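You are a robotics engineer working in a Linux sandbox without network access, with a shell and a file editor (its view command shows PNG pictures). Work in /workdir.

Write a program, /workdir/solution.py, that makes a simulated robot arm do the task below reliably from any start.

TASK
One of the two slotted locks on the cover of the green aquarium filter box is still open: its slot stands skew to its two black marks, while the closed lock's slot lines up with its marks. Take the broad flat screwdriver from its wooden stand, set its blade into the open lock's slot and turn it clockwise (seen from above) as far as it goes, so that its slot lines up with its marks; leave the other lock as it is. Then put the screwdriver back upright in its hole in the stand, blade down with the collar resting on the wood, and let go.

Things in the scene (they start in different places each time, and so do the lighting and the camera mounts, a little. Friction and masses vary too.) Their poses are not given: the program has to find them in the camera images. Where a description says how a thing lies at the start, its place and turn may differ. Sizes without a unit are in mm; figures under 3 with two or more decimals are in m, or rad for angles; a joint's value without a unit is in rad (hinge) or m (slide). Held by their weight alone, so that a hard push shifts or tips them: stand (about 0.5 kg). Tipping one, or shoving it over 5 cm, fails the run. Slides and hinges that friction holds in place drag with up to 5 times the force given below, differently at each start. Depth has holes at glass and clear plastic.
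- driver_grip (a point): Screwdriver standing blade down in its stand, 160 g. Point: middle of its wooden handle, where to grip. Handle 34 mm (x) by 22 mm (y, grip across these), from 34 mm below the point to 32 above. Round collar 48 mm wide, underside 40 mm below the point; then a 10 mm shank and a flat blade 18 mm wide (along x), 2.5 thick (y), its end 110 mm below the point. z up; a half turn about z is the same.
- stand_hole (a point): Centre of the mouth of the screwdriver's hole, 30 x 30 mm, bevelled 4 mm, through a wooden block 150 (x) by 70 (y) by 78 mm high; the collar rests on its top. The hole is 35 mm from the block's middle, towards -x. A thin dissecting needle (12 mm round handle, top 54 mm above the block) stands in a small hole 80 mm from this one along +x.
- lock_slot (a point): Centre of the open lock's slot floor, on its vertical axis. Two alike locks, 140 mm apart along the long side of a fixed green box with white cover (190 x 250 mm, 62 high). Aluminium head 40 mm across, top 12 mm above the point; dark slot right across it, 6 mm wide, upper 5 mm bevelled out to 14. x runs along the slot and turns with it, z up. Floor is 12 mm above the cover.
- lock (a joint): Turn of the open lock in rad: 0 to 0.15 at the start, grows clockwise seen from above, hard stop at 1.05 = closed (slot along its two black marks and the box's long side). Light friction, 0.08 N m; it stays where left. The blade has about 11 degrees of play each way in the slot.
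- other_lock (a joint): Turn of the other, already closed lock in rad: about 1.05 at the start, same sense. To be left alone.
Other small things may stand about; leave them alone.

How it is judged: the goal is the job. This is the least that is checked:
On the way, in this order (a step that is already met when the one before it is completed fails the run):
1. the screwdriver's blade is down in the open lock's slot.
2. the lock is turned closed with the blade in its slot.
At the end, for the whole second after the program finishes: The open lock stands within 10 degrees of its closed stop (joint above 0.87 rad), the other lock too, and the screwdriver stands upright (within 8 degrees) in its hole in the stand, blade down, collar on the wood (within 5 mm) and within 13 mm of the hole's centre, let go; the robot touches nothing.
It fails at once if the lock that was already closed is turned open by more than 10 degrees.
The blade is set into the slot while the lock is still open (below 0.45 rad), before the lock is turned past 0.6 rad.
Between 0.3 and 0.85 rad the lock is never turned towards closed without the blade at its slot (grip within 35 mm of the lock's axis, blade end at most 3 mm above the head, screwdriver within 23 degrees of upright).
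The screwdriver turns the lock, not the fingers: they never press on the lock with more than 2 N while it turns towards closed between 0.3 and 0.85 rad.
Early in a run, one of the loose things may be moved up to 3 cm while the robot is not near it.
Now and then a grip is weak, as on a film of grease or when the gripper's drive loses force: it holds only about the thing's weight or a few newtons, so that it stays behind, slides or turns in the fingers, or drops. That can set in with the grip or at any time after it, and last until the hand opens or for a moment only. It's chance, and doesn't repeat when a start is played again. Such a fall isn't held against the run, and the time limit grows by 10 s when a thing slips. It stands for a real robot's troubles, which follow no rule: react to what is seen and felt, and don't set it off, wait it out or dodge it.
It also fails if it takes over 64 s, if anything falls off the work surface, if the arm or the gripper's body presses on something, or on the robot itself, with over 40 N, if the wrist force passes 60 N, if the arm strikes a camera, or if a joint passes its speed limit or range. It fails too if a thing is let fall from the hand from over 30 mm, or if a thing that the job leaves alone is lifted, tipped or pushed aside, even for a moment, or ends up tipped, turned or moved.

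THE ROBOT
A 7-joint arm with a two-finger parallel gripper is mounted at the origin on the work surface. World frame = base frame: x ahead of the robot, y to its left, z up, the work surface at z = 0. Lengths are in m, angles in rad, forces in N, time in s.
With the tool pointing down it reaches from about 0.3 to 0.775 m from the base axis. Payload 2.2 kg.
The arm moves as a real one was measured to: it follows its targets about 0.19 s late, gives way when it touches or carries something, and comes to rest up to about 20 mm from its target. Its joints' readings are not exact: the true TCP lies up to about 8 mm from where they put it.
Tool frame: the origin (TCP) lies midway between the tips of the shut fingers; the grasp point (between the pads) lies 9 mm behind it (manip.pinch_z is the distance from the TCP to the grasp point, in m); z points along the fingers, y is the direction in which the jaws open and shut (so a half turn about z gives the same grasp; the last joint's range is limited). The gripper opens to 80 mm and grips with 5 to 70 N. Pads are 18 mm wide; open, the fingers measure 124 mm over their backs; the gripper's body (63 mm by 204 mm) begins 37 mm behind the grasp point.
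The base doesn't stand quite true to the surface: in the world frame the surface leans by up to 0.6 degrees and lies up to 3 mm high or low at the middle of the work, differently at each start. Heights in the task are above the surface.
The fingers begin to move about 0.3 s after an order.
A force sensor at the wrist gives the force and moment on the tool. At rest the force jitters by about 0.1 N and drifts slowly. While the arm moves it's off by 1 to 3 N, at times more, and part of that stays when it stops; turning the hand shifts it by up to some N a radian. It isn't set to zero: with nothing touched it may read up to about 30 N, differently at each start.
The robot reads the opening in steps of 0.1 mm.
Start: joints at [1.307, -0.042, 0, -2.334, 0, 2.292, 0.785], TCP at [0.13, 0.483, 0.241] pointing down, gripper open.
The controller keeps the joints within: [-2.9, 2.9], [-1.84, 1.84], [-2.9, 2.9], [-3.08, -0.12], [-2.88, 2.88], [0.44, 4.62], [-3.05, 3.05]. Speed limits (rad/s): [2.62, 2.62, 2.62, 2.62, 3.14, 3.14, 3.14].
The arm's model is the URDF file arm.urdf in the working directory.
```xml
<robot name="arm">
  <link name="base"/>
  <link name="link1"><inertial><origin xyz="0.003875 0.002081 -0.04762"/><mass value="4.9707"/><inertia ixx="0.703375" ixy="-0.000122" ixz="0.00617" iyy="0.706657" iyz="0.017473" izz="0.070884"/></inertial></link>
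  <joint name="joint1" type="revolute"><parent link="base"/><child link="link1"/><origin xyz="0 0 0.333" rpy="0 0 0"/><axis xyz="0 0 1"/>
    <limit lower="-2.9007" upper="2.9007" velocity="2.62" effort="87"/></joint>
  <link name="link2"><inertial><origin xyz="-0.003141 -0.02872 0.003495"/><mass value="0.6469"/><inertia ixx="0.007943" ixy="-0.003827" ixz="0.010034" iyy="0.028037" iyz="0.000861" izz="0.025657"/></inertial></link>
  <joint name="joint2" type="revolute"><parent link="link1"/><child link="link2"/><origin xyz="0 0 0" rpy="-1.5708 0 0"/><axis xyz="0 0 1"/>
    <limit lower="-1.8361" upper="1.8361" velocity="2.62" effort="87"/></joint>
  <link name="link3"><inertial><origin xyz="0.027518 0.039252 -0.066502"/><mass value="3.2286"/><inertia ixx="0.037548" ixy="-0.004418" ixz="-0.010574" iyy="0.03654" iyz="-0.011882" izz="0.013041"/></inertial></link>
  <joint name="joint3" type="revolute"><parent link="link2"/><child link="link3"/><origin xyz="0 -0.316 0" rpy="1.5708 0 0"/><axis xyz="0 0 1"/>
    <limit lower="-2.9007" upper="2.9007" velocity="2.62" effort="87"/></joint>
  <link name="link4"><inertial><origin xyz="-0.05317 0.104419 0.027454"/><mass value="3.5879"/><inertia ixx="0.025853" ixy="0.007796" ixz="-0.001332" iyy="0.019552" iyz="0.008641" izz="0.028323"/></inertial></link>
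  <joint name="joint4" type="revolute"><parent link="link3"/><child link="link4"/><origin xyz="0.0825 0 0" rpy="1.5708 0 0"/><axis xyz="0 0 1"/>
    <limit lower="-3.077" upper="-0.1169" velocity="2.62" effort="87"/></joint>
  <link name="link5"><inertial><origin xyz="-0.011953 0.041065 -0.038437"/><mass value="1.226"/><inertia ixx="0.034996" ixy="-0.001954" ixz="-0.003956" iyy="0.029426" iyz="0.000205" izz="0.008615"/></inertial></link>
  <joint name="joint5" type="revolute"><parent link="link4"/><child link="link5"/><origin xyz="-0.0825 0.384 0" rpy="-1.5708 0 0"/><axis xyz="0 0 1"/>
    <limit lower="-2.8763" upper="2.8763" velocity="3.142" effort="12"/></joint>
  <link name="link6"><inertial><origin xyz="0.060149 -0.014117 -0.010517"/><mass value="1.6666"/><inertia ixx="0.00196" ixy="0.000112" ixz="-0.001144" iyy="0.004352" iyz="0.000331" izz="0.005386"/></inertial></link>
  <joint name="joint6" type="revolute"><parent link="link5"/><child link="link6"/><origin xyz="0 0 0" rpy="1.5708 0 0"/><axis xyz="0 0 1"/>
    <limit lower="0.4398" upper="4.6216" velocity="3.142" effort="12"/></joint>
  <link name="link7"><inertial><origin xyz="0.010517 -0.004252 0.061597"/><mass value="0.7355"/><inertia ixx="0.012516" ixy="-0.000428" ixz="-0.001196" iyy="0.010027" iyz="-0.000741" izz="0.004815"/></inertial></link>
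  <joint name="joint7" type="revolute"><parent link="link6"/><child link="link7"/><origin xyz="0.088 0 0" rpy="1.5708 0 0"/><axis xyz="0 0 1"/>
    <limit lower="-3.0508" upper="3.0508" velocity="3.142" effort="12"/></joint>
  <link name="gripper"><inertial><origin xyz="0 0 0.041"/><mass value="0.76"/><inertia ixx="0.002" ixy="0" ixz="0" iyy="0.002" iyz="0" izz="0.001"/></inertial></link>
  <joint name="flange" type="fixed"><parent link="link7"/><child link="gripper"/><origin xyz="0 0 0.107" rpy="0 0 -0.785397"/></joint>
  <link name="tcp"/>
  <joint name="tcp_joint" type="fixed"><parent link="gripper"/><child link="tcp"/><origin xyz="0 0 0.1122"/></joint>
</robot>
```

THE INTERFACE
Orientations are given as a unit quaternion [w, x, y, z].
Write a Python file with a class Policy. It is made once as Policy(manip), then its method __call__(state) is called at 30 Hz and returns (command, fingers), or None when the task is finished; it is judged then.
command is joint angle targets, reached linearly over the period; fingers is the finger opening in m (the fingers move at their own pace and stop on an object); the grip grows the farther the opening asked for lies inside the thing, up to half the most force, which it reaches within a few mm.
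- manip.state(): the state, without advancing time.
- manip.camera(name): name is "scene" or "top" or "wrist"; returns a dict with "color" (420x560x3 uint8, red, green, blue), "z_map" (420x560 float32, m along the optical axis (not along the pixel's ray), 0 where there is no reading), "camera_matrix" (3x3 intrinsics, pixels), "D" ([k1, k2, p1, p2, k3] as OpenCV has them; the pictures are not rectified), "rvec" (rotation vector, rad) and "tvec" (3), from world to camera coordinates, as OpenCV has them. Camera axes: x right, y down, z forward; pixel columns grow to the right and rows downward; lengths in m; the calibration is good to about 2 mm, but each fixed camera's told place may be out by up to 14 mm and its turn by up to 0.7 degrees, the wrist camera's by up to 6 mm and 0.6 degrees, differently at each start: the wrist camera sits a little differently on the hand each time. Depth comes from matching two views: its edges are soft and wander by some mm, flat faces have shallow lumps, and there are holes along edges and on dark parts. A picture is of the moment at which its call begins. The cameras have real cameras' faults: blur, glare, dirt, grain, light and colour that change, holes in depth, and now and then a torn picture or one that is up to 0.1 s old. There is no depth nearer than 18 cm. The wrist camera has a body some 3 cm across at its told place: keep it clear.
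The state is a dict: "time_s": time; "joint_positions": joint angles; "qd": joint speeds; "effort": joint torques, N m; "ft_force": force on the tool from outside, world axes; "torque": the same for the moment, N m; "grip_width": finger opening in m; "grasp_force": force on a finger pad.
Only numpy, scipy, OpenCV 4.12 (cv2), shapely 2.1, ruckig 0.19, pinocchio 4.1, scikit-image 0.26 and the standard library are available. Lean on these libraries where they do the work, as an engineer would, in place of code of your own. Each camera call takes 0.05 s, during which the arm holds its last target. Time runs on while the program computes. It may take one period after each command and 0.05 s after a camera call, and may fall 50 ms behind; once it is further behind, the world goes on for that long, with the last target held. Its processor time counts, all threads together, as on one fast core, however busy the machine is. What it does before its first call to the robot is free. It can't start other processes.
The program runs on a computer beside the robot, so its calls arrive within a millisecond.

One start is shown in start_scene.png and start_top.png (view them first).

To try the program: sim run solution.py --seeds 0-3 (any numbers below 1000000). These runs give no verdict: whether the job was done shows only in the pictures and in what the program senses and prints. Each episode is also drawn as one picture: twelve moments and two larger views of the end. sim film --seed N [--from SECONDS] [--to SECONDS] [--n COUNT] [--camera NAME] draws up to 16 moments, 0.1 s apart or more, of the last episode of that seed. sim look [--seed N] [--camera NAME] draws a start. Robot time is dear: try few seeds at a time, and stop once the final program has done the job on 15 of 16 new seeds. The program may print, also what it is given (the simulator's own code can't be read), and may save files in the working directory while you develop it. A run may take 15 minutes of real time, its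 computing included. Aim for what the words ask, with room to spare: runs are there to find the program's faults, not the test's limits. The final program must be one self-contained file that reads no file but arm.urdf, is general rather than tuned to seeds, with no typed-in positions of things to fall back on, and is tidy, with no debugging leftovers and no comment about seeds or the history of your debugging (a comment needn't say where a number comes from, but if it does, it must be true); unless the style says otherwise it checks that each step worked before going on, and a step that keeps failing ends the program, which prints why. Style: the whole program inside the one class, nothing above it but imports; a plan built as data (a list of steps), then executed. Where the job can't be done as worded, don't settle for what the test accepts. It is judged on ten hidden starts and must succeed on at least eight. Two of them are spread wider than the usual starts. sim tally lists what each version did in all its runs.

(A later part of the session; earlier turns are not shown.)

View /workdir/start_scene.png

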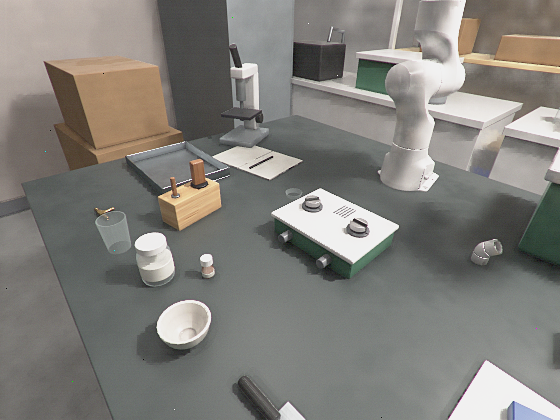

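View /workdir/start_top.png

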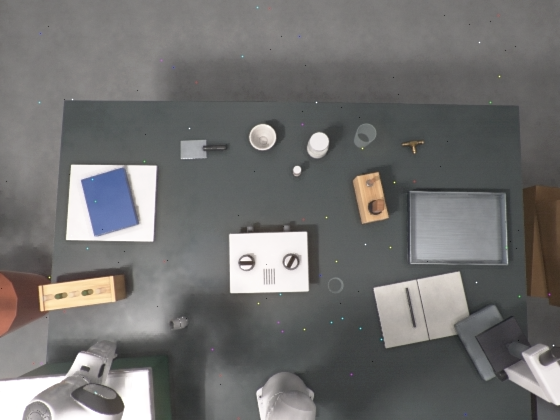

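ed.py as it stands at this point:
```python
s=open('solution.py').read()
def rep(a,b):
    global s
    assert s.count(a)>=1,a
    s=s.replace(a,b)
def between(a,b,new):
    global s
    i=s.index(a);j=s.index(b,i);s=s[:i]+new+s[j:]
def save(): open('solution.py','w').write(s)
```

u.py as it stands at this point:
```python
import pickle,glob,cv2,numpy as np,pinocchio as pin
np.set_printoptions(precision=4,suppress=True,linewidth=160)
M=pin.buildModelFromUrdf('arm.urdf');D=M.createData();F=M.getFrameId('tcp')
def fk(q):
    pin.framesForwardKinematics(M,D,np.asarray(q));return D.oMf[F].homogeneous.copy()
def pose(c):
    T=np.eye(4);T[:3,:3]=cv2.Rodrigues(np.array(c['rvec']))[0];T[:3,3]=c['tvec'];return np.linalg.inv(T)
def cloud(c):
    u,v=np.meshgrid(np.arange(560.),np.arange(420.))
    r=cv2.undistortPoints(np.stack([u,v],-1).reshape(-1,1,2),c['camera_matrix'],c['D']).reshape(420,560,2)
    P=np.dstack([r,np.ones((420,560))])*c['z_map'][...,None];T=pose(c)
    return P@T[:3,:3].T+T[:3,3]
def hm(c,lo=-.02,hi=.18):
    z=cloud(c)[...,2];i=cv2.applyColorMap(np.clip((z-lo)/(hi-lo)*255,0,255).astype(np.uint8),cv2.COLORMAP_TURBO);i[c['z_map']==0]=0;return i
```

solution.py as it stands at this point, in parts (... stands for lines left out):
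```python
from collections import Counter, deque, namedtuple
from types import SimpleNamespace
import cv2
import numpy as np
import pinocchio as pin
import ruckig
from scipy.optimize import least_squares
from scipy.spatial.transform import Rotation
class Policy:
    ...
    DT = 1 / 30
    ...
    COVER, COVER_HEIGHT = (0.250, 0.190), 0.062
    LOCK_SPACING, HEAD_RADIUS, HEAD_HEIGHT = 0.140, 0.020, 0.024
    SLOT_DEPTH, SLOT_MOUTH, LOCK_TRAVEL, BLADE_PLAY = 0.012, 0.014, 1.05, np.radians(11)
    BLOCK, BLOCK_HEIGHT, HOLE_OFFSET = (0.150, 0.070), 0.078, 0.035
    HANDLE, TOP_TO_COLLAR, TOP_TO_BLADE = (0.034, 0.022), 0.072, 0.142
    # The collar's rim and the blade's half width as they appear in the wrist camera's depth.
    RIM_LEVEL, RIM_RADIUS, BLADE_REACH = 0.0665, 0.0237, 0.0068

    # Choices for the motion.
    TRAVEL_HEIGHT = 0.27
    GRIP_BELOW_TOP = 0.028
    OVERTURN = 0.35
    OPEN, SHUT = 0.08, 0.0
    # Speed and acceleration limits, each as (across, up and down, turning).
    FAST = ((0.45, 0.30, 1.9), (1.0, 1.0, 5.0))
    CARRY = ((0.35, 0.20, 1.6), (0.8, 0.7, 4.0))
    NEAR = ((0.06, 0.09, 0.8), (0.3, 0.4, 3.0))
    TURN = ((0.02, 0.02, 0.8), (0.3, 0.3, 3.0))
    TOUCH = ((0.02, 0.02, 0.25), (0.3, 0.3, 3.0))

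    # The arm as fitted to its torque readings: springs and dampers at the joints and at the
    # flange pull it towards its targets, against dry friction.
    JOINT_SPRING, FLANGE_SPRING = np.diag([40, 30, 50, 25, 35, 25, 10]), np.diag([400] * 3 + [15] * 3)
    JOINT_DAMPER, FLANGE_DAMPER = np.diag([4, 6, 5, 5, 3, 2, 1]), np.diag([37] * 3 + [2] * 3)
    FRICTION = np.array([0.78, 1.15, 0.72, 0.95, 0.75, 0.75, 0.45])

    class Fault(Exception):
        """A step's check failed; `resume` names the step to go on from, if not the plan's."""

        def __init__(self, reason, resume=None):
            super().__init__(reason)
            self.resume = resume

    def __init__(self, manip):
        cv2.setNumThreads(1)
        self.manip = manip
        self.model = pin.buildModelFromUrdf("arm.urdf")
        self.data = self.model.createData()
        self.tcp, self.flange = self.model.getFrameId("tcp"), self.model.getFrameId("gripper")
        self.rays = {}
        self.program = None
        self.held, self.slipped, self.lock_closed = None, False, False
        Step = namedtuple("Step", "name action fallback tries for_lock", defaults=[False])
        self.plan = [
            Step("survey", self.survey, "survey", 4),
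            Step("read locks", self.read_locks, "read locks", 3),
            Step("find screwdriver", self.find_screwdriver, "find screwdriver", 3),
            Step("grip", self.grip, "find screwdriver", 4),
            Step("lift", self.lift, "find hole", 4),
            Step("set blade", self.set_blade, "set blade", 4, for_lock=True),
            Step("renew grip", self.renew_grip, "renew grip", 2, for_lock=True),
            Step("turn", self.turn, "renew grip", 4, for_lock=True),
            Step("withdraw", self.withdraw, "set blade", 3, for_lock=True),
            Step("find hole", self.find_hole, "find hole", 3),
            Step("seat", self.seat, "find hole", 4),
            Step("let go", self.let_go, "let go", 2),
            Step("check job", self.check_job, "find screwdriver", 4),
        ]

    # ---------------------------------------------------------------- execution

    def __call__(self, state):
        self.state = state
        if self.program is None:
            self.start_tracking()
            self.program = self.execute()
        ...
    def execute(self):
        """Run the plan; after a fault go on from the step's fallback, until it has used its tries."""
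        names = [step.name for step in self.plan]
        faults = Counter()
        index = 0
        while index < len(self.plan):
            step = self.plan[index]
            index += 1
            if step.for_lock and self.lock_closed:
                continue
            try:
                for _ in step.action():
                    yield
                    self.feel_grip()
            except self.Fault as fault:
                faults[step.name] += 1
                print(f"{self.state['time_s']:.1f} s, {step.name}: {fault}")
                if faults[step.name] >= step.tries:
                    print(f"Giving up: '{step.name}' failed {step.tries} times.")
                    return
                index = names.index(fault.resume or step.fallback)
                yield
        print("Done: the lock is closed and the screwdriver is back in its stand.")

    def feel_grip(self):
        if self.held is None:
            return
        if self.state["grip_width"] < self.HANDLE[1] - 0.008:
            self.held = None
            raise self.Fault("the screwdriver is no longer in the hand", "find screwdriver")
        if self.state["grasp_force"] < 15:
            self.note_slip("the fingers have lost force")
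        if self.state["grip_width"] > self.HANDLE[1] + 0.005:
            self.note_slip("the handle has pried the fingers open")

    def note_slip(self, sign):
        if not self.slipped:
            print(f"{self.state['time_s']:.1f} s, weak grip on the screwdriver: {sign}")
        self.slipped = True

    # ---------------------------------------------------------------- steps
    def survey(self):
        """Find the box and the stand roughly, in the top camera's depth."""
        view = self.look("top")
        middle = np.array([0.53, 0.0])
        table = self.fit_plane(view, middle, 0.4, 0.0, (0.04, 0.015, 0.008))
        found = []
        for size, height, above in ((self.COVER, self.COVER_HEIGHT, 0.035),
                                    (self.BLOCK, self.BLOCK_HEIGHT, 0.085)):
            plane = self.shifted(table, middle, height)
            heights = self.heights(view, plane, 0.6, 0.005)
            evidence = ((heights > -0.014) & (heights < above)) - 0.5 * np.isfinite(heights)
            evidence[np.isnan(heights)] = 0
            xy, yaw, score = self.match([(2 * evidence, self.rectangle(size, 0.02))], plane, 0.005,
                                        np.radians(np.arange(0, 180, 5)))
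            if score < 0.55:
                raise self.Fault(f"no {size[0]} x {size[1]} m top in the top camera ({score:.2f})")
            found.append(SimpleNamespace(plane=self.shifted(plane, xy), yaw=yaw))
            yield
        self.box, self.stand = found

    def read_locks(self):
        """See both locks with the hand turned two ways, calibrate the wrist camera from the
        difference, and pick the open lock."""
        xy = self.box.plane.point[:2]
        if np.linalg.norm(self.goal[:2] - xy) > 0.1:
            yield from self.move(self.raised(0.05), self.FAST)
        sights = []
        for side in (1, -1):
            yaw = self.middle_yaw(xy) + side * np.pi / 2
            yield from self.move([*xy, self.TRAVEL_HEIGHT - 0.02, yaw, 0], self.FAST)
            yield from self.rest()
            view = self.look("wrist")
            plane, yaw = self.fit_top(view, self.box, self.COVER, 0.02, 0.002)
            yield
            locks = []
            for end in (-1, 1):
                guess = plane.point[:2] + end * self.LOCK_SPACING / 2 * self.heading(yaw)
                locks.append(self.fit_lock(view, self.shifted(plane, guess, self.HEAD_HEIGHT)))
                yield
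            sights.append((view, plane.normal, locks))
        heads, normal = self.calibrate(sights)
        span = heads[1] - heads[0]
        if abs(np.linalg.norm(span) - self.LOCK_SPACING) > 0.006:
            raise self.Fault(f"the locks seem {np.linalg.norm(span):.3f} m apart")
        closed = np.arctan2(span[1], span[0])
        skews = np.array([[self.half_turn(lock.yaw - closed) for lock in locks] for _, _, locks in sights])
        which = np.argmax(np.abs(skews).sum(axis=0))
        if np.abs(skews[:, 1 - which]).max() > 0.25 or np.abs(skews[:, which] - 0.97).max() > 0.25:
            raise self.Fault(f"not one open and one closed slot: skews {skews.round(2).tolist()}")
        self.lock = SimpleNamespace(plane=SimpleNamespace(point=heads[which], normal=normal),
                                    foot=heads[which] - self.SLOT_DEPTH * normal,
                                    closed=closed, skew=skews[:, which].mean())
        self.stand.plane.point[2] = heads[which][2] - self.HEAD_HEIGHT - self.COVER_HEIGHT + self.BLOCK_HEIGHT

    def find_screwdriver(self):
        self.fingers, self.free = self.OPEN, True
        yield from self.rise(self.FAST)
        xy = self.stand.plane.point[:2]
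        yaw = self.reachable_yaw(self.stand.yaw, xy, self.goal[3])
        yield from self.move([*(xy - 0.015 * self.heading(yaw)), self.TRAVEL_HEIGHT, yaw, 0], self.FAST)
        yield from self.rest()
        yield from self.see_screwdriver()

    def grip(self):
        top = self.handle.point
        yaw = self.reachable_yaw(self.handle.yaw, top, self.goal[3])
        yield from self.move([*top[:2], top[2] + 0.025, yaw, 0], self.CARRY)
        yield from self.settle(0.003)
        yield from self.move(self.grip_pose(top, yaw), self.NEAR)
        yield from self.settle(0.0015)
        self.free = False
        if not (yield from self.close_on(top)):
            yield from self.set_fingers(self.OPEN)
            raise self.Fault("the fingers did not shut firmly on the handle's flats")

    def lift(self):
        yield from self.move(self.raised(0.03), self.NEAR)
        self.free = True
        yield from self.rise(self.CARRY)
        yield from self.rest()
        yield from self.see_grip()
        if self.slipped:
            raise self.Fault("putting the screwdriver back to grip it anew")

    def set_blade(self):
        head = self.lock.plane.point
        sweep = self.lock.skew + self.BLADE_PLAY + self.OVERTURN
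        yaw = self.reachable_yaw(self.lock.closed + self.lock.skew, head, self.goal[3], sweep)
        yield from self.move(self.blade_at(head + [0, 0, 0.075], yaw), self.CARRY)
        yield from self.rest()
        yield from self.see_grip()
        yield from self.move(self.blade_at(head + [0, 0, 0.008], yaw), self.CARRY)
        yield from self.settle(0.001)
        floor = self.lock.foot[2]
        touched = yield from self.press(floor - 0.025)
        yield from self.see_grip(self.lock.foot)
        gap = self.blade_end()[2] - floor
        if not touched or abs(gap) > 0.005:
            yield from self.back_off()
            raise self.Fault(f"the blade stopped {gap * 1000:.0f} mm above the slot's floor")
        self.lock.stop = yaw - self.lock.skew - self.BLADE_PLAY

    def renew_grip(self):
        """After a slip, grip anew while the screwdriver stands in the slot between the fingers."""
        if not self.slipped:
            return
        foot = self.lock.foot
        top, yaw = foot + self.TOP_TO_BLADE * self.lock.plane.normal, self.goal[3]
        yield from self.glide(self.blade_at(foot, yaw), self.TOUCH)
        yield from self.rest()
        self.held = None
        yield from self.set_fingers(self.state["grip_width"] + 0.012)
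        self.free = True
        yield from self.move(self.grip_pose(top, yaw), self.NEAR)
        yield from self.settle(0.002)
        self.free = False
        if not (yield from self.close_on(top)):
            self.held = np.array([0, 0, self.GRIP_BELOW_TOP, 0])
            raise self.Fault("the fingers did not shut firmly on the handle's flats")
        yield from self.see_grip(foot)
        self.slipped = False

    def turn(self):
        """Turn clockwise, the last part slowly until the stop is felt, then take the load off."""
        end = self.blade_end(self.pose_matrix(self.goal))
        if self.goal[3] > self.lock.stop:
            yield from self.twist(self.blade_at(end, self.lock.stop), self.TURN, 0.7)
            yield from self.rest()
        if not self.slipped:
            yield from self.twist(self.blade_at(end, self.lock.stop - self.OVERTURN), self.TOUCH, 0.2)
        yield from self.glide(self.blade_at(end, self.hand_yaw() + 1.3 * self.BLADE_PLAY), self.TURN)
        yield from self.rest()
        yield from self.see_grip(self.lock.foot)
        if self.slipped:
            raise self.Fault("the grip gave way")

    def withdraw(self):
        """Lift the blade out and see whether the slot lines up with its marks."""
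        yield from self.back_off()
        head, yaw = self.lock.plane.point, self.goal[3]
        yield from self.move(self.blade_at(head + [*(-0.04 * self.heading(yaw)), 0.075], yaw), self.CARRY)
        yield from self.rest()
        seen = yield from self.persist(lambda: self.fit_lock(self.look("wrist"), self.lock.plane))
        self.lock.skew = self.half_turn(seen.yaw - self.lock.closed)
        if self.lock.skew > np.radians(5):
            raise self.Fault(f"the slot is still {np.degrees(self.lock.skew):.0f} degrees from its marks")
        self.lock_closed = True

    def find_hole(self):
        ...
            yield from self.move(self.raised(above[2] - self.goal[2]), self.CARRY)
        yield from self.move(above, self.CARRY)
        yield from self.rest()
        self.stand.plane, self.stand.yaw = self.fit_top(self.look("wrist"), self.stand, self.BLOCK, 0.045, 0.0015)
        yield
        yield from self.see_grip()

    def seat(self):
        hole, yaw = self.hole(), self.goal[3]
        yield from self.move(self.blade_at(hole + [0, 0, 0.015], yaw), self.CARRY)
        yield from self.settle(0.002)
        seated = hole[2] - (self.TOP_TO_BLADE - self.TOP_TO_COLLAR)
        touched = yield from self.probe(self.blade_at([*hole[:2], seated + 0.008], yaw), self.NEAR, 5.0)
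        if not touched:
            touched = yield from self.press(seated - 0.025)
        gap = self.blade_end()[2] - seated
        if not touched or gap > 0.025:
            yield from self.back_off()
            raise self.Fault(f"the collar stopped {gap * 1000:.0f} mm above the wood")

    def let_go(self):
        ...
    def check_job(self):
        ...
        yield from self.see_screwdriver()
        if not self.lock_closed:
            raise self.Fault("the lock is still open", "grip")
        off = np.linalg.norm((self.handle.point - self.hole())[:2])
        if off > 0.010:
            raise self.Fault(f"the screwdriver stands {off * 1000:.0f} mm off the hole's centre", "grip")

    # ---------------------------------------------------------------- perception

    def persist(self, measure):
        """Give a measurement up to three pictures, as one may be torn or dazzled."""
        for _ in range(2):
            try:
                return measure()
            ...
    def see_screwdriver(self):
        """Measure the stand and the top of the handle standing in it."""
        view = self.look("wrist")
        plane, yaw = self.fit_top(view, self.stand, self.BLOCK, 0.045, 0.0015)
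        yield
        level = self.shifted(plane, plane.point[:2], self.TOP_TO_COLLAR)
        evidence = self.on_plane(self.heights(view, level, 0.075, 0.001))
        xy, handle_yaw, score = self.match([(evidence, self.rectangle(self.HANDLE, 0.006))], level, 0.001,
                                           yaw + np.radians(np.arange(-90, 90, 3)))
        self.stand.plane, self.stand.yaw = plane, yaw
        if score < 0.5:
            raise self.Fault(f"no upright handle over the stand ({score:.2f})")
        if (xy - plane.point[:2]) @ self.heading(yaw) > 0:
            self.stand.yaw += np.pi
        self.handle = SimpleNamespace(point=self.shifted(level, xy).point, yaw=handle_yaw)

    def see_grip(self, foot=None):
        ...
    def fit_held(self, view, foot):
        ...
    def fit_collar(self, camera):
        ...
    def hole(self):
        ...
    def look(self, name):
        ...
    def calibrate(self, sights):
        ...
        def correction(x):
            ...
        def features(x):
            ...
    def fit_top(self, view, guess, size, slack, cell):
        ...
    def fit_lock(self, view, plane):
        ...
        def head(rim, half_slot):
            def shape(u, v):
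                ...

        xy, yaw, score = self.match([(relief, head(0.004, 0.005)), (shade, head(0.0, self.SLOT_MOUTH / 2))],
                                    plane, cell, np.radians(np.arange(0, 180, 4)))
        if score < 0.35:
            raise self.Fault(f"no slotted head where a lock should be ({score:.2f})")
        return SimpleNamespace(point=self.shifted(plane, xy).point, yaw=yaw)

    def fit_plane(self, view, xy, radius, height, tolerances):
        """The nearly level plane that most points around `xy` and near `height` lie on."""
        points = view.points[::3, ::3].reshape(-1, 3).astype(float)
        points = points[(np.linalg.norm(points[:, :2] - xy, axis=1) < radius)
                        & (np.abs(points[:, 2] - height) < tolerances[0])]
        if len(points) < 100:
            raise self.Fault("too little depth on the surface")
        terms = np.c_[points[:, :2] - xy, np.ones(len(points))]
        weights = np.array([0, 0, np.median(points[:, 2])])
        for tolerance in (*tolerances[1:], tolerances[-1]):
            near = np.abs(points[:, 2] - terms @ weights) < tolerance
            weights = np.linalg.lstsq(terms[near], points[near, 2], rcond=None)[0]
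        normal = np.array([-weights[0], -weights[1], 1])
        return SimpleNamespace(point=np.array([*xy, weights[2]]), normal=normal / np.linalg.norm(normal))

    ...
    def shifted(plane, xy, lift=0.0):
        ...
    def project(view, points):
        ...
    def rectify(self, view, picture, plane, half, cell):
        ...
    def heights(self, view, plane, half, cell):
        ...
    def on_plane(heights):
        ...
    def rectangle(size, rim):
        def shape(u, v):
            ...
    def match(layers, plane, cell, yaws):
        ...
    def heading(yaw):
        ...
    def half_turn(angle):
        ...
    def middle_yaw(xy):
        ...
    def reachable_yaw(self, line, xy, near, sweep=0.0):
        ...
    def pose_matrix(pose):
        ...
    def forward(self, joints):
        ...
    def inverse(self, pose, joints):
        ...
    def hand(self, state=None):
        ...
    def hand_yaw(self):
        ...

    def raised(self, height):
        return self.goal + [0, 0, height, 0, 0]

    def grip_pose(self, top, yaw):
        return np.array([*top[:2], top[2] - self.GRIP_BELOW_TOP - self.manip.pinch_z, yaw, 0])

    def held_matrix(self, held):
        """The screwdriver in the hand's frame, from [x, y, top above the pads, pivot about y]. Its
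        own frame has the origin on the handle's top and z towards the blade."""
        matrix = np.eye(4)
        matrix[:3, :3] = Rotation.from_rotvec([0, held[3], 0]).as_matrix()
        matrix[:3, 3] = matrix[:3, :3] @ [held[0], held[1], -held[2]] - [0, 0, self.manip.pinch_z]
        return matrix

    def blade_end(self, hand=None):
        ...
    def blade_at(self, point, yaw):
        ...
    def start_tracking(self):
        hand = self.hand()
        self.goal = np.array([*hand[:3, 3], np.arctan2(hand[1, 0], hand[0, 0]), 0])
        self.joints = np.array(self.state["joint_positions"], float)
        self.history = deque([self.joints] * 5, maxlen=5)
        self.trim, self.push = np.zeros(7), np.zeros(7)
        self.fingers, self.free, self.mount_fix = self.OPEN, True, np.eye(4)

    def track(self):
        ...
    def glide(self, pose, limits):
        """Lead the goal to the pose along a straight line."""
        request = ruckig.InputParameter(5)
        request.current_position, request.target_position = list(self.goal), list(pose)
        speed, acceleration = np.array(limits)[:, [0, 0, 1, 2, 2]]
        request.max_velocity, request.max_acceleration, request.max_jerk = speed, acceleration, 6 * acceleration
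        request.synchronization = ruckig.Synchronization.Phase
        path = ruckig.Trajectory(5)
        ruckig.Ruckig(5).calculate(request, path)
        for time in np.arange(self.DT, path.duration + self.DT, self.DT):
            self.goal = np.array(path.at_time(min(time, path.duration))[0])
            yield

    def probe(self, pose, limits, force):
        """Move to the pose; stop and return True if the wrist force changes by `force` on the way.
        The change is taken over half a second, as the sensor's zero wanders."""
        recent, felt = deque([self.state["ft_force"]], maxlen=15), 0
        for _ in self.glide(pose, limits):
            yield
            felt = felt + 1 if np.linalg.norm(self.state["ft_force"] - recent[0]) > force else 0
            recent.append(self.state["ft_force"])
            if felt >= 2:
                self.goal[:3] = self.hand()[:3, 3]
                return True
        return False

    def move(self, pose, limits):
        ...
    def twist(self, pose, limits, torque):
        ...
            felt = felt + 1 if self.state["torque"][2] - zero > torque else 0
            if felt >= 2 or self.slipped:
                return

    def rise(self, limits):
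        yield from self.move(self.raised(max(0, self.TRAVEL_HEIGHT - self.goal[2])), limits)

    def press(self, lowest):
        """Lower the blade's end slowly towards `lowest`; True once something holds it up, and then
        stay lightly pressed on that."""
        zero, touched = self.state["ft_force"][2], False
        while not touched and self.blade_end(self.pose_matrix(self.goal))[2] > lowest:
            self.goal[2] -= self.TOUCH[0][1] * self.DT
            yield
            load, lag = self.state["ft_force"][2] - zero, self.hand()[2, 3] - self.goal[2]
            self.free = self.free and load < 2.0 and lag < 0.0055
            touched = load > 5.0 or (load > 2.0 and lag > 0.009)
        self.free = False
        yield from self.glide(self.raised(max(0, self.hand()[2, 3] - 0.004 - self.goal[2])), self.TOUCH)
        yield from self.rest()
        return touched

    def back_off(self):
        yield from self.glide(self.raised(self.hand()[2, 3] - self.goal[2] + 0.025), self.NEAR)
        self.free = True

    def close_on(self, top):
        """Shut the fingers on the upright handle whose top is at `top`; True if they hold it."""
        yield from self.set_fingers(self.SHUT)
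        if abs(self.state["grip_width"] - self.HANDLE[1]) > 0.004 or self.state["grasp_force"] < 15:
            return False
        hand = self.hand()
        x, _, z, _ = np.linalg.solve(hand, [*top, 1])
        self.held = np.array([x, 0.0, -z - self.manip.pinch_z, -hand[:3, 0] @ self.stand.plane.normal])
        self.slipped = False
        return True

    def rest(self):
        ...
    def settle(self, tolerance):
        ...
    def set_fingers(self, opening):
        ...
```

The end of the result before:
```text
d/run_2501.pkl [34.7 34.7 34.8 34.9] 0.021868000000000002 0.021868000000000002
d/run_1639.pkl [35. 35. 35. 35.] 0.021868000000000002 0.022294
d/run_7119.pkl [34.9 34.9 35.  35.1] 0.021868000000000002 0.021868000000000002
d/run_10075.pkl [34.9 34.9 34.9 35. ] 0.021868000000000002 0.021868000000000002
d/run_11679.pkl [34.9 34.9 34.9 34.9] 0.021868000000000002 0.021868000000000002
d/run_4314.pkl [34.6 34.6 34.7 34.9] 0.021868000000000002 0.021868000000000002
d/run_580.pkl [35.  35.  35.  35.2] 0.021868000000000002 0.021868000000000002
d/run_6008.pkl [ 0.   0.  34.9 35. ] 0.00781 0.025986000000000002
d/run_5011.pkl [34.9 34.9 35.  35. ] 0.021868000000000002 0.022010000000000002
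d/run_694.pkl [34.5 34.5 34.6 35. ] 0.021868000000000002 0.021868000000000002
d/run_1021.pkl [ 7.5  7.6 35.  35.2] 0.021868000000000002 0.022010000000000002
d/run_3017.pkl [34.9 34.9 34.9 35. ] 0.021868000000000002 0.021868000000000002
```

```bash
cd /workdir; cp solution.py v1.py; python3 - <<'E'
from ed import *
between("        self.held, self.slipped, self.lock_closed =","    # ---------------------------------------------------------------- execution",'''        self.held, self.held_width, self.slipped = None, 0.0, False
        self.lock_closed, self.lost_at = False, None

        def lock_open():
            return not self.lock_closed

        def fallen():
            return self.lost_at is not None

        Step = namedtuple("Step", "name action fallback tries needed", defaults=[lambda: True])
        self.plan = [
            Step("survey", self.survey, "survey", 4),
            Step("read locks", self.read_locks, "read locks", 3),
            Step("find screwdriver", self.find_screwdriver, "find screwdriver", 4),
            Step("grip", self.grip, "find screwdriver", 4),
            Step("lift", self.lift, "find hole", 5),
            Step("set blade", self.set_blade, "set blade", 4, lock_open),
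            Step("renew grip", self.renew_grip, "renew grip", 3, lambda: lock_open() and self.slipped),
            Step("turn", self.turn, "renew grip", 4, lock_open),
            Step("withdraw", self.withdraw, "set blade", 4, lock_open),
            Step("find hole", self.find_hole, "find hole", 3),
            Step("find fallen", self.find_fallen, "find fallen", 2, fallen),
            Step("lay out", self.lay_out, "find fallen", 3, fallen),
            Step("stand up", self.stand_up, "find fallen", 3, fallen),
            Step("seat", self.seat, "seat", 4),
            Step("let go", self.let_go, "let go", 2),
            Step("check job", self.check_job, "find screwdriver", 5),
        ]

''')
rep("if step.for_lock and self.lock_closed:","if not step.needed():")
between("    def feel_grip(self):","    def note_slip",'''    def feel_grip(self):
        if self.held is None:
            return
        if self.state["grip_width"] < self.held_width - 0.008:
            self.held, self.lost_at = None, self.hand()[:2, 3]
            raise self.Fault("the screwdriver is no longer in the hand", "find screwdriver")
        if self.state["grasp_force"] < self.FIRM_FORCE:
            self.note_slip("the fingers have lost force")
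        if self.state["grip_width"] > self.held_width + 0.005:
            self.note_slip("the handle has pried the fingers open")

''')
rep("    OPEN, SHUT = 0.08, 0.0\n","    OPEN, SHUT, FIRM_FORCE = 0.064, 0.0, 25.0\n    SLANT = np.radians(50)\n")
rep("self.OPEN, True, np.eye(4)",'self.state["grip_width"], True, np.eye(4)')
rep("if score < 0.55:","if score < 0.45:")
rep("        self.box, self.stand = found\n","        self.box, self.stand = found\n        self.clutter = self.map_clutter(view, table)\n")
rep("        self.stand.plane.point[2] = heads[which][2] - self.HEAD_HEIGHT - self.COVER_HEIGHT + self.BLOCK_HEIGHT\n",
'''        self.table = self.shifted(self.lock.plane, xy, -self.HEAD_HEIGHT - self.COVER_HEIGHT)
        top_camera_error = heads.mean(axis=0)[:2] - xy
        self.clutter.corner += top_camera_error
        self.stand.plane = self.shifted(self.table, self.stand.plane.point[:2] + top_camera_error, self.BLOCK_HEIGHT)
''')
rep('''        yield from self.rest()
        yield from self.see_screwdriver()

    def grip(self):''','''        yield from self.rest()
        try:
            yield from self.persist(self.see_screwdriver)
        except self.Fault as fault:
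            raise self.Fault(fault, None if self.lost_at is None else "find fallen")

    def grip(self):''')
rep('''        if not (yield from self.close_on(top)):
            yield from self.set_fingers(self.OPEN)
            raise self.Fault("the fingers did not shut firmly on the handle's flats")
''','''        yield from self.close_on(top, -self.stand.plane.normal)
        if self.slipped or abs(self.held_width - self.HANDLE[1]) > 0.004:
            yield from self.release()
            raise self.Fault("the fingers did not shut firmly on the handle's flats")
''')
between("    def lift(self):","    def set_blade",'''    def lift(self):
        for height, limits in ((self.goal[2] + 0.03, self.NEAR), (self.TRAVEL_HEIGHT, self.CARRY)):
            for _ in self.move(self.raised(height - self.goal[2]), limits):
                yield
                if self.slipped and self.blade_end()[2] < self.hole()[2] - 0.01:
                    raise self.Fault("putting the screwdriver down to grip it anew", "seat")
            self.free = True
        yield from self.rest()
        yield from self.see_grip()
        if self.slipped:
            raise self.Fault("putting the screwdriver back to grip it anew", "seat")

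''')
between("    def renew_grip(self):","    def turn(self)",'''    def renew_grip(self):
        """After a slip, grip anew while the screwdriver stands in the slot between the fingers."""
        foot, normal, yaw = self.lock.foot, self.lock.plane.normal, self.goal[3]
        top = foot + self.TOP_TO_BLADE * normal
        yield from self.glide(self.blade_at(foot - [0, 0, 0.002], yaw), self.NEAR)
        yield from self.rest()
        yield from self.release(0.012)
        yield from self.move(self.grip_pose(top, yaw), self.NEAR)
        yield from self.settle(0.002)
        yield from self.close_on(top, -normal)
        if self.slipped:
            raise self.Fault("the fingers did not shut firmly")
        yield from self.see_grip(foot)
        self.slipped = False

''')
rep('''        yield from self.back_off()
        head, yaw = self.lock.plane.point, self.goal[3]
''','''        for _ in self.back_off():
            yield
            if self.slipped:
                raise self.Fault("setting the blade down to grip anew", "renew grip")
        head, yaw = self.lock.plane.point, self.goal[3]
''')
between("    def seat(self):","    # ---------------------------------------------------------------- perception",'''    def find_fallen(self):
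        """Find the screwdriver lying on the table or on the box, first from afar, then closely."""
        self.fingers, self.free, self.held = self.OPEN, True, None
        yield from self.rise(self.FAST)
        xy = self.lost_at
        yield from self.move([*xy, 0.38, self.middle_yaw(xy), 0], self.FAST)
        yield from self.rest()
        view, sights = self.look("wrist"), []
        for lift in (0.0, self.COVER_HEIGHT):
            ground = self.shifted(self.table, xy, lift)
            sights.append(self.fit_lying(view, ground, 0.3, 0.003, np.radians(np.arange(0, 360, 6))))
            yield
        ground, heading, score = max(sights, key=lambda sight: sight[2])
        xy = ground.point[:2]
        if score < 0.45 or not 0.3 < np.linalg.norm(xy) < 0.75:
            raise self.Fault("the screwdriver is not to be seen lying flat within reach")
        yaw = self.reachable_yaw(heading, xy, self.goal[3])
        yield from self.move([*(xy - 0.03 * self.heading(yaw)), ground.point[2] + 0.2, yaw, 0], self.FAST)
        yield from self.rest()
        view = self.look("wrist")
        ground, heading, score = self.fit_lying(view, ground, 0.11, 0.0015, heading + np.radians(np.arange(-15, 16, 2)))
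        yield
        # The handle's upper face gives the slope of the axis, and its height tells which side is up.
        end = ground.point[:2] - self.TOP_TO_BLADE / 2 * self.heading(heading)
        along, beside = ((view.points[..., :2] - end) @ self.heading(heading + turn) for turn in (0, np.pi / 2))
        face = (np.abs(along - 0.033) < 0.024) & (np.abs(beside) < 0.007)
        if score < 0.5 or face.sum() < 100:
            raise self.Fault("what lies there does not look like the screwdriver")
        slope, height = np.polyfit(along[face], view.points[face, 2], 1)
        thickness = np.clip(height - ground.point[2], *sorted(self.HANDLE))
        self.lying = SimpleNamespace(top=np.array([*end, height - thickness / 2]), heading=heading,
                                     slope=np.arctan(slope), ground=ground.point[2])

    def lay_out(self):
        """Pick the lying screwdriver from above and lay it where there is room for a slanted hand."""
        lying = self.lying
        above = self.lying_grip(lying, self.goal[3], 0)
        if self.clearance(above, self.HAND_BOXES) < 0:
            raise self.Fault("there is no room for the hand where the screwdriver lies")
        yield from self.pick_lying(lying, above)
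        spots = []
        for x, y in np.mgrid[0.3:0.7:0.025, -0.35:0.36:0.025].reshape(2, -1).T:
            if 0.38 < np.hypot(x, y) < 0.62:
                pose = np.array([x, y, 0, np.arctan2(y, x) + np.pi / 2, -self.SLANT])
                pose[2] = self.shifted(self.table, pose[:2]).point[2] + 0.012
                room = min(self.clearance(pose, self.HAND_BOXES), self.clearance([*pose[:4], 0], self.LYING_BOXES))
                spots.append((min(room, 0.006) - 0.002 * np.linalg.norm(pose[:2] - self.goal[:2]), room, pose))
        _, room, spot = max(spots, key=lambda spot: spot[0])
        if room < 0:
            raise self.Fault("there is no clear place on the table")
        yield
        turn = (spot[3] - lying.heading + np.pi) % (2 * np.pi) - np.pi
        yaw = self.middle_yaw(spot) + (above[3] + turn - self.middle_yaw(spot) + np.pi) % (2 * np.pi) - np.pi
        lying.ground, height = spot[2] - 0.012, above[2] - lying.ground
        yield from self.move(self.raised(0.19 - self.goal[2]), self.CARRY)
        yield from self.move([*spot[:2], 0.19, yaw, 0], self.CARRY)
        yield from self.move([*spot[:2], lying.ground + height + 0.012, yaw, 0], self.CARRY)
        yield from self.rest()
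        if not (yield from self.press(0.03)):
            raise self.Fault("the table was not felt")
        lying.top, lying.heading = (self.hand() @ self.held_matrix(self.held))[:3, 3], spot[3]
        yield from self.release()
        yield from self.move(self.raised(0.07), self.FAST)

    def stand_up(self):
        """Grip the lying screwdriver at a slant, and swing it upright over its hole."""
        yield from self.pick_lying(self.lying, self.lying_grip(self.lying, self.lying.heading, -self.SLANT))
        hole = self.hole()
        seated = hole - [0, 0, self.TOP_TO_BLADE - self.TOP_TO_COLLAR]
        yaws = self.stand.yaw + np.radians(np.arange(90, 271, 15))
        yaws = self.goal[3] + (yaws - self.goal[3] + np.pi) % (2 * np.pi) - np.pi
        yaws = yaws[np.abs(np.sin(yaws - np.arctan2(hole[1], hole[0]))) > 0.7]
        yaw = max(yaws, key=lambda yaw: min(self.clearance(self.blade_at(seated, yaw), self.HAND_BOXES), 0.015)
                  - 0.002 * abs(yaw - self.goal[3]))
        above = self.blade_at(hole + [0, 0, 0.07], yaw)
        yield from self.move(self.raised(above[2] - self.goal[2]), self.CARRY)
        yield from self.move(above, self.CARRY)

    def seat(self):
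        hole, yaw = self.hole(), self.goal[3]
        seated = hole[2] - (self.TOP_TO_BLADE - self.TOP_TO_COLLAR)
        if self.blade_end()[2] > hole[2] - 0.005:
            yield from self.move(self.blade_at(hole + [0, 0, 0.015], yaw), self.CARRY)
            yield from self.settle(0.002)
        else:
            yield from self.rest()
        touched = yield from self.probe(self.blade_at([*hole[:2], seated + 0.008], yaw), self.NEAR, 5.0)
        if not touched:
            touched = yield from self.press(0.03)
        gap = self.blade_end()[2] - seated
        if gap > 0.025 or not (touched or self.slipped):
            yield from self.back_off()
            raise self.Fault(f"the collar stopped {gap * 1000:.0f} mm above the wood",
                             "find hole" if self.lost_at is None else "seat")

    def let_go(self):
        yield from self.release()
        yield from self.rise(self.FAST)

    def check_job(self):
        self.fingers = self.OPEN
        yield from self.move([*self.goal[:4], 0], self.CARRY)
        yield from self.rest()
        yield from self.persist(self.see_screwdriver)
        if not self.lock_closed:
            raise self.Fault("the lock is still open", "grip")
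        off = np.linalg.norm((self.handle.point - self.hole())[:2])
        if off > 0.010:
            raise self.Fault(f"the screwdriver stands {off * 1000:.0f} mm off the hole's centre", "grip")

''')
rep('''        plane, yaw = self.fit_top(view, self.stand, self.BLOCK, 0.045, 0.0015)
        yield
        level''','''        plane, yaw = self.fit_top(view, self.stand, self.BLOCK, 0.045, 0.0015)
        level''')
rep('''        self.handle = SimpleNamespace(point=self.shifted(level, xy).point, yaw=handle_yaw)
''','''        self.handle, self.lost_at = SimpleNamespace(point=self.shifted(level, xy).point, yaw=handle_yaw), None
''')
rep("    def fit_plane(",'''    def fit_lying(self, view, ground, half, cell, headings):
        """The screwdriver lying on the ground plane: the plane with its point under the
        screwdriver's middle, the heading of the blade, and the score."""
        def shape(u, v):
            parts = ((-0.038, 0.033, 0.015), (-0.002, 0.005, 0.023), (0.036, 0.035, 0.005))  # handle, collar, shank
            distance = np.min([np.maximum(np.abs(u - at) - length, np.abs(v) - width)
                               for at, length, width in parts], axis=0)
            return distance, distance - 0.009

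        level = self.shifted(ground, ground.point[:2], 0.03)
        heights = self.heights(view, level, half, cell)
        evidence = (np.abs(heights - 0.005) < 0.02).astype(np.float32) - (heights <= -0.015)
        xy, heading, score = self.match([(evidence, (shape, 0.085))], level, cell, headings)
        return self.shifted(ground, xy), heading, score

    def map_clutter(self, view, table):
        """Heights of the things on the table. Gaps in the depth may be glass: wide ones a tumbler."""
        half, cell = 0.6, 0.005
        heights = self.heights(view, self.shifted(table, table.point[:2], self.COVER_HEIGHT), half, cell)
        gaps = np.isnan(heights).astype(np.uint8)
        heights = cv2.medianBlur(np.nan_to_num(heights + self.COVER_HEIGHT, nan=0.02), 3)
        heights[cv2.morphologyEx(gaps, cv2.MORPH_OPEN, np.ones((8, 8))) > 0] = 0.12
        heights[heights < 0.012] = 0
        return SimpleNamespace(heights=cv2.dilate(heights, np.ones((3, 3))), corner=table.point[:2] - half, cell=cell)

    def fit_plane(''')
rep("    def held_matrix(",'''    def lying_grip(self, lying, yaw, pitch):
        """The hand pose with the pads on the lying screwdriver's handle, just above its axis."""
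        pose = np.array([0, 0, 0, yaw, pitch])
        pose[3] += self.half_turn(lying.heading - yaw)
        pads = lying.top + 0.032 * self.lying_axis(lying) + [0, 0, 0.003]
        pose[:3] = pads + self.manip.pinch_z * self.pose_matrix(pose)[:3, 2]
        return pose

    def lying_axis(self, lying):
        return np.array([*(np.cos(lying.slope) * self.heading(lying.heading)), np.sin(lying.slope)])

    def clearance(self, pose, points):
        """How far points of the hand's frame stay above the things on the table, at the least."""
        matrix = self.pose_matrix(pose)
        points = points @ matrix[:3, :3].T + matrix[:3, 3]
        cells = np.round((points[:, :2] - self.clutter.corner) / self.clutter.cell).astype(int)
        below = self.clutter.heights[tuple(np.clip(cells, 0, len(self.clutter.heights) - 1).T)]
        return np.min((points - self.table.point) @ self.table.normal - below)

    def held_matrix(''')
rep("self.HAND_BOXES","self.HAND_POINTS");rep("self.LYING_BOXES","self.LYING_POINTS")
rep("    class Fault(",'''    # Points in the hand's frame: on the gripper's body, the camera and the wrist; and on the patch
    # of table taken up by the fingers and a lying screwdriver.
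    HAND_POINTS = np.vstack([np.mgrid[-32:32:5j, -102:102:15j, -116:-46:5j].reshape(3, -1).T,
                             np.mgrid[57:87:3j, -23:7:3j, -108:-78:3j].reshape(3, -1).T,
                             np.mgrid[-55:55:6j, -55:55:6j, -280:-130:8j].reshape(3, -1).T]) / 1000
    LYING_POINTS = np.mgrid[-50:125:14j, -60:60:9j, 0:0:1j].reshape(3, -1).T / 1000

    class Fault(''')
between("    def press(","    def back_off",'''    def press(self, depth):
        """Sink slowly by up to `depth`; True once something holds the screwdriver up, and then stay
        lightly pressed on that."""
        zero, lowest, touched = self.state["ft_force"][2], self.goal[2] - depth, False
        while not touched and self.goal[2] > lowest:
            self.goal[2] -= self.TOUCH[0][1] * self.DT
            yield
            load, lag = self.state["ft_force"][2] - zero, self.hand()[2, 3] - self.goal[2]
            self.free = self.free and load < 2.0 and lag < 0.0055
            touched = load > 5.0 or (load > 2.0 and lag > 0.009)
        self.free = False
        yield from self.glide(self.raised(max(0, self.hand()[2, 3] - 0.004 - self.goal[2])), self.TOUCH)
        yield from self.rest()
        return touched

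''')
rep("self.press(floor - 0.025)","self.press(0.045)")
between("    def close_on(","    def rest(",'''    def close_on(self, top, axis):
        """Shut the fingers on the screwdriver, given its handle's top and the direction of its blade."""
        self.free = False
        yield from self.set_fingers(self.SHUT)
        if self.state["grip_width"] < self.HANDLE[1] - 0.005:
            raise self.Fault("the fingers shut on nothing", "find screwdriver")
        hand = self.hand()
        pivot = np.arctan2(hand[:3, 0] @ axis, hand[:3, 2] @ axis)
        x, _, z = Rotation.from_euler("y", -pivot).apply((top - hand[:3, 3]) @ hand[:3, :3] + [0, 0, self.manip.pinch_z])
        self.held, self.held_width = np.array([x, 0.0, -z, pivot]), self.state["grip_width"]
        self.slipped = self.state["grasp_force"] < self.FIRM_FORCE

    def release(self, by=0.03):
        self.held = None
        yield from self.set_fingers(self.state["grip_width"] + by)
        if self.state["grip_width"] < self.fingers - 0.005:
            raise self.Fault("the fingers did not open")
        self.free = True

    def pick_lying(self, lying, pose):
        yield from self.move(pose + [0, 0, 0.06, 0, 0], self.CARRY)
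        yield from self.settle(0.003)
        yield from self.probe(pose, self.NEAR, 5.0)
        yield from self.settle(0.002)
        if self.goal[2] - pose[2] > 0.008:
            raise self.Fault("something is in the fingers' way")
        yield from self.close_on(lying.top, self.lying_axis(lying))
        if self.slipped:
            yield from self.release()
            raise self.Fault("the fingers did not shut firmly")
        self.free = True

''')
between("        for time in np.arange(self.DT, path","    def probe(",'''        time, pace = 0.0, 1.0
        while time < path.duration:
            time = min(time + pace * self.DT, path.duration)
            self.goal = np.array(path.at_time(time)[0])
            yield
            # Ease off wherever the line asks too much speed of a joint.
            share = np.max(np.abs(self.history[-1] - self.history[-2]) / self.DT / self.model.velocityLimit)
            pace = min(1.0, pace * np.clip(0.75 / max(share, 0.01), 0.5, 1.1))

''')
save()
E
cat > kin.py <<'E'
from u import *
import solution
p=solution.Policy(None)
for r in(.38,.5,.62):
  for az in(-.5,.3):
    p.state=dict(joint_positions=np.array([az,0,0,-2.3,0,2.3,.785]),grip_width=.08);p.start_tracking()
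    x,y=r*np.cos(az),r*np.sin(az);Q=[];yaw=az+np.pi/2;S=p.SLANT
    for g in([x,y,.09,yaw,0],[x,y,.075,yaw,-S],[x,y,.015,yaw,-S],[x,y,.26,yaw,-S],[r,-.15,.26,1.5,S],[r,-.15,.12,1.5,S],[r,-.15,.27,1.5,S],[r,-.15,.27,1.5,0]):
        n=0
        for _ in p.glide(g,p.CARRY): p.state['joint_positions']=p.joints;p.track();Q.append(p.joints);n+=1
        if az<0:print(np.round(g,2),p.joints.round(2),n)
    Q=np.array(Q);print(r,az,(abs(np.diff(Q,axis=0))*30/M.velocityLimit).max(0).round(2),Q.min(0).round(2),Q.max(0).round(2))
E
python3 kin.py
```

```text
[ 0.33 -0.18  0.09  1.07  0.  ] [-0.5   0.03  0.   -2.79 -0.    2.82 -0.79] 47
[ 0.33 -0.18  0.08  1.07 -0.87] [-0.82  0.27  0.   -2.54  1.03  2.13 -1.99] 34
[ 0.33 -0.18  0.02  1.07 -0.87] [-0.81  0.46  0.   -2.47  1.11  2.19 -2.11] 24
[ 0.33 -0.18  0.26  1.07 -0.87] [-0.88 -0.22  0.   -2.56  0.83  1.82 -1.6 ] 51
[ 0.38 -0.15  0.26  1.5   0.87] [-0.04 -0.28  0.   -2.64 -1.02  2.03 -0.11] 50
[ 0.38 -0.15  0.12  1.5   0.87] [-0.08  0.11  0.   -2.62 -1.26  2.2   0.26] 35
[ 0.38 -0.15  0.27  1.5   0.87] [-0.04 -0.3   0.   -2.64 -1.01  2.01 -0.13] 37
[ 0.38 -0.15  0.27  1.5   0.  ] [-0.38 -0.36  0.   -2.59 -0.    2.23 -1.09] 34
0.38 -0.5 [0.32 0.24 0.   0.21 0.8  0.47 0.76] [-0.88 -0.39  0.   -2.79 -1.26  1.82 -2.11] [-0.04  0.46  0.   -2.3   1.11  2.82  0.78]
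0.38 0.3 [0.31 0.24 0.   0.21 0.8  0.47 0.76] [-0.38 -0.47  0.   -2.79 -1.26  1.82 -2.11] [ 0.31  0.46  0.   -2.3   1.11  2.82  0.78]
[ 0.44 -0.24  0.09  1.07  0.  ] [-0.5   0.27  0.   -2.4  -0.    2.67 -0.79] 47
[ 0.44 -0.24  0.08  1.07 -0.87] [-0.76  0.48  0.   -2.18  1.    2.07 -1.82] 34
[ 0.44 -0.24  0.02  1.07 -0.87] [-0.75  0.63  0.   -2.12  1.06  2.12 -1.91] 24
[ 0.44 -0.24  0.26  1.07 -0.87] [-0.79  0.09  0.   -2.2   0.86  1.84 -1.52] 51
[ 0.5  -0.15  0.26  1.5   0.87] [-0.03  0.06  0.   -2.26 -1.    2.   -0.14] 50
[ 0.5  -0.15  0.12  1.5   0.87] [-0.05  0.35  0.   -2.25 -1.15  2.14  0.13] 35
[ 0.5  -0.15  0.27  1.5   0.87] [-0.02  0.05  0.   -2.25 -0.99  1.98 -0.16] 37
[ 0.5  -0.15  0.27  1.5   0.  ] [-0.29 -0.02  0.   -2.23 -0.    2.21 -1.01] 34
0.5 -0.5 [0.29 0.19 0.   0.17 0.71 0.42 0.69] [-0.79 -0.05  0.   -2.4  -1.15  1.84 -1.91] [-0.02  0.63  0.   -2.12  1.06  2.67  0.78]
0.5 0.3 [0.22 0.19 0.   0.17 0.71 0.42 0.69] [-0.29 -0.1   0.   -2.4  -1.15  1.84 -1.91] [ 0.3   0.63  0.   -2.12  1.06  2.67  0.78]
[ 0.54 -0.3   0.09  1.07  0.  ] [-0.5   0.53  0.   -1.95 -0.    2.48 -0.79] 47
[ 0.54 -0.3   0.08  1.07 -0.87] [-0.72  0.73  0.   -1.74  0.95  1.98 -1.63] 34
[ 0.54 -0.3   0.02  1.07 -0.87] [-0.71  0.86  0.   -1.68  0.98  2.02 -1.69] 24
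[ 0.54 -0.3   0.26  1.07 -0.87] [-0.74  0.41  0.   -1.77  0.87  1.79 -1.4 ] 51
[ 0.62 -0.15  0.26  1.5   0.87] [-0.01  0.39  0.   -1.81 -0.95  1.92 -0.25] 50
[ 0.62 -0.15  0.12  1.5   0.87] [-0.03  0.62  0.   -1.81 -1.04  2.05 -0.05] 35
[ 0.62 -0.15  0.27  1.5   0.87] [-0.01  0.37  0.   -1.81 -0.94  1.91 -0.26] 37
[ 0.62 -0.15  0.27  1.5   0.  ] [-0.24  0.31  0.   -1.78 -0.    2.09 -0.95] 34
0.62 -0.5 [0.27 0.21 0.   0.17 0.61 0.36 0.55] [-0.74  0.    0.   -2.3  -1.04  1.79 -1.69] [-0.01  0.86  0.   -1.68  0.98  2.48  0.78]
0.62 0.3 [0.17 0.21 0.   0.17 0.61 0.36 0.55] [-0.24  0.    0.   -2.3  -1.04  1.79 -1.69] [ 0.3   0.86  0.   -1.68  0.98  2.48  0.78]
```

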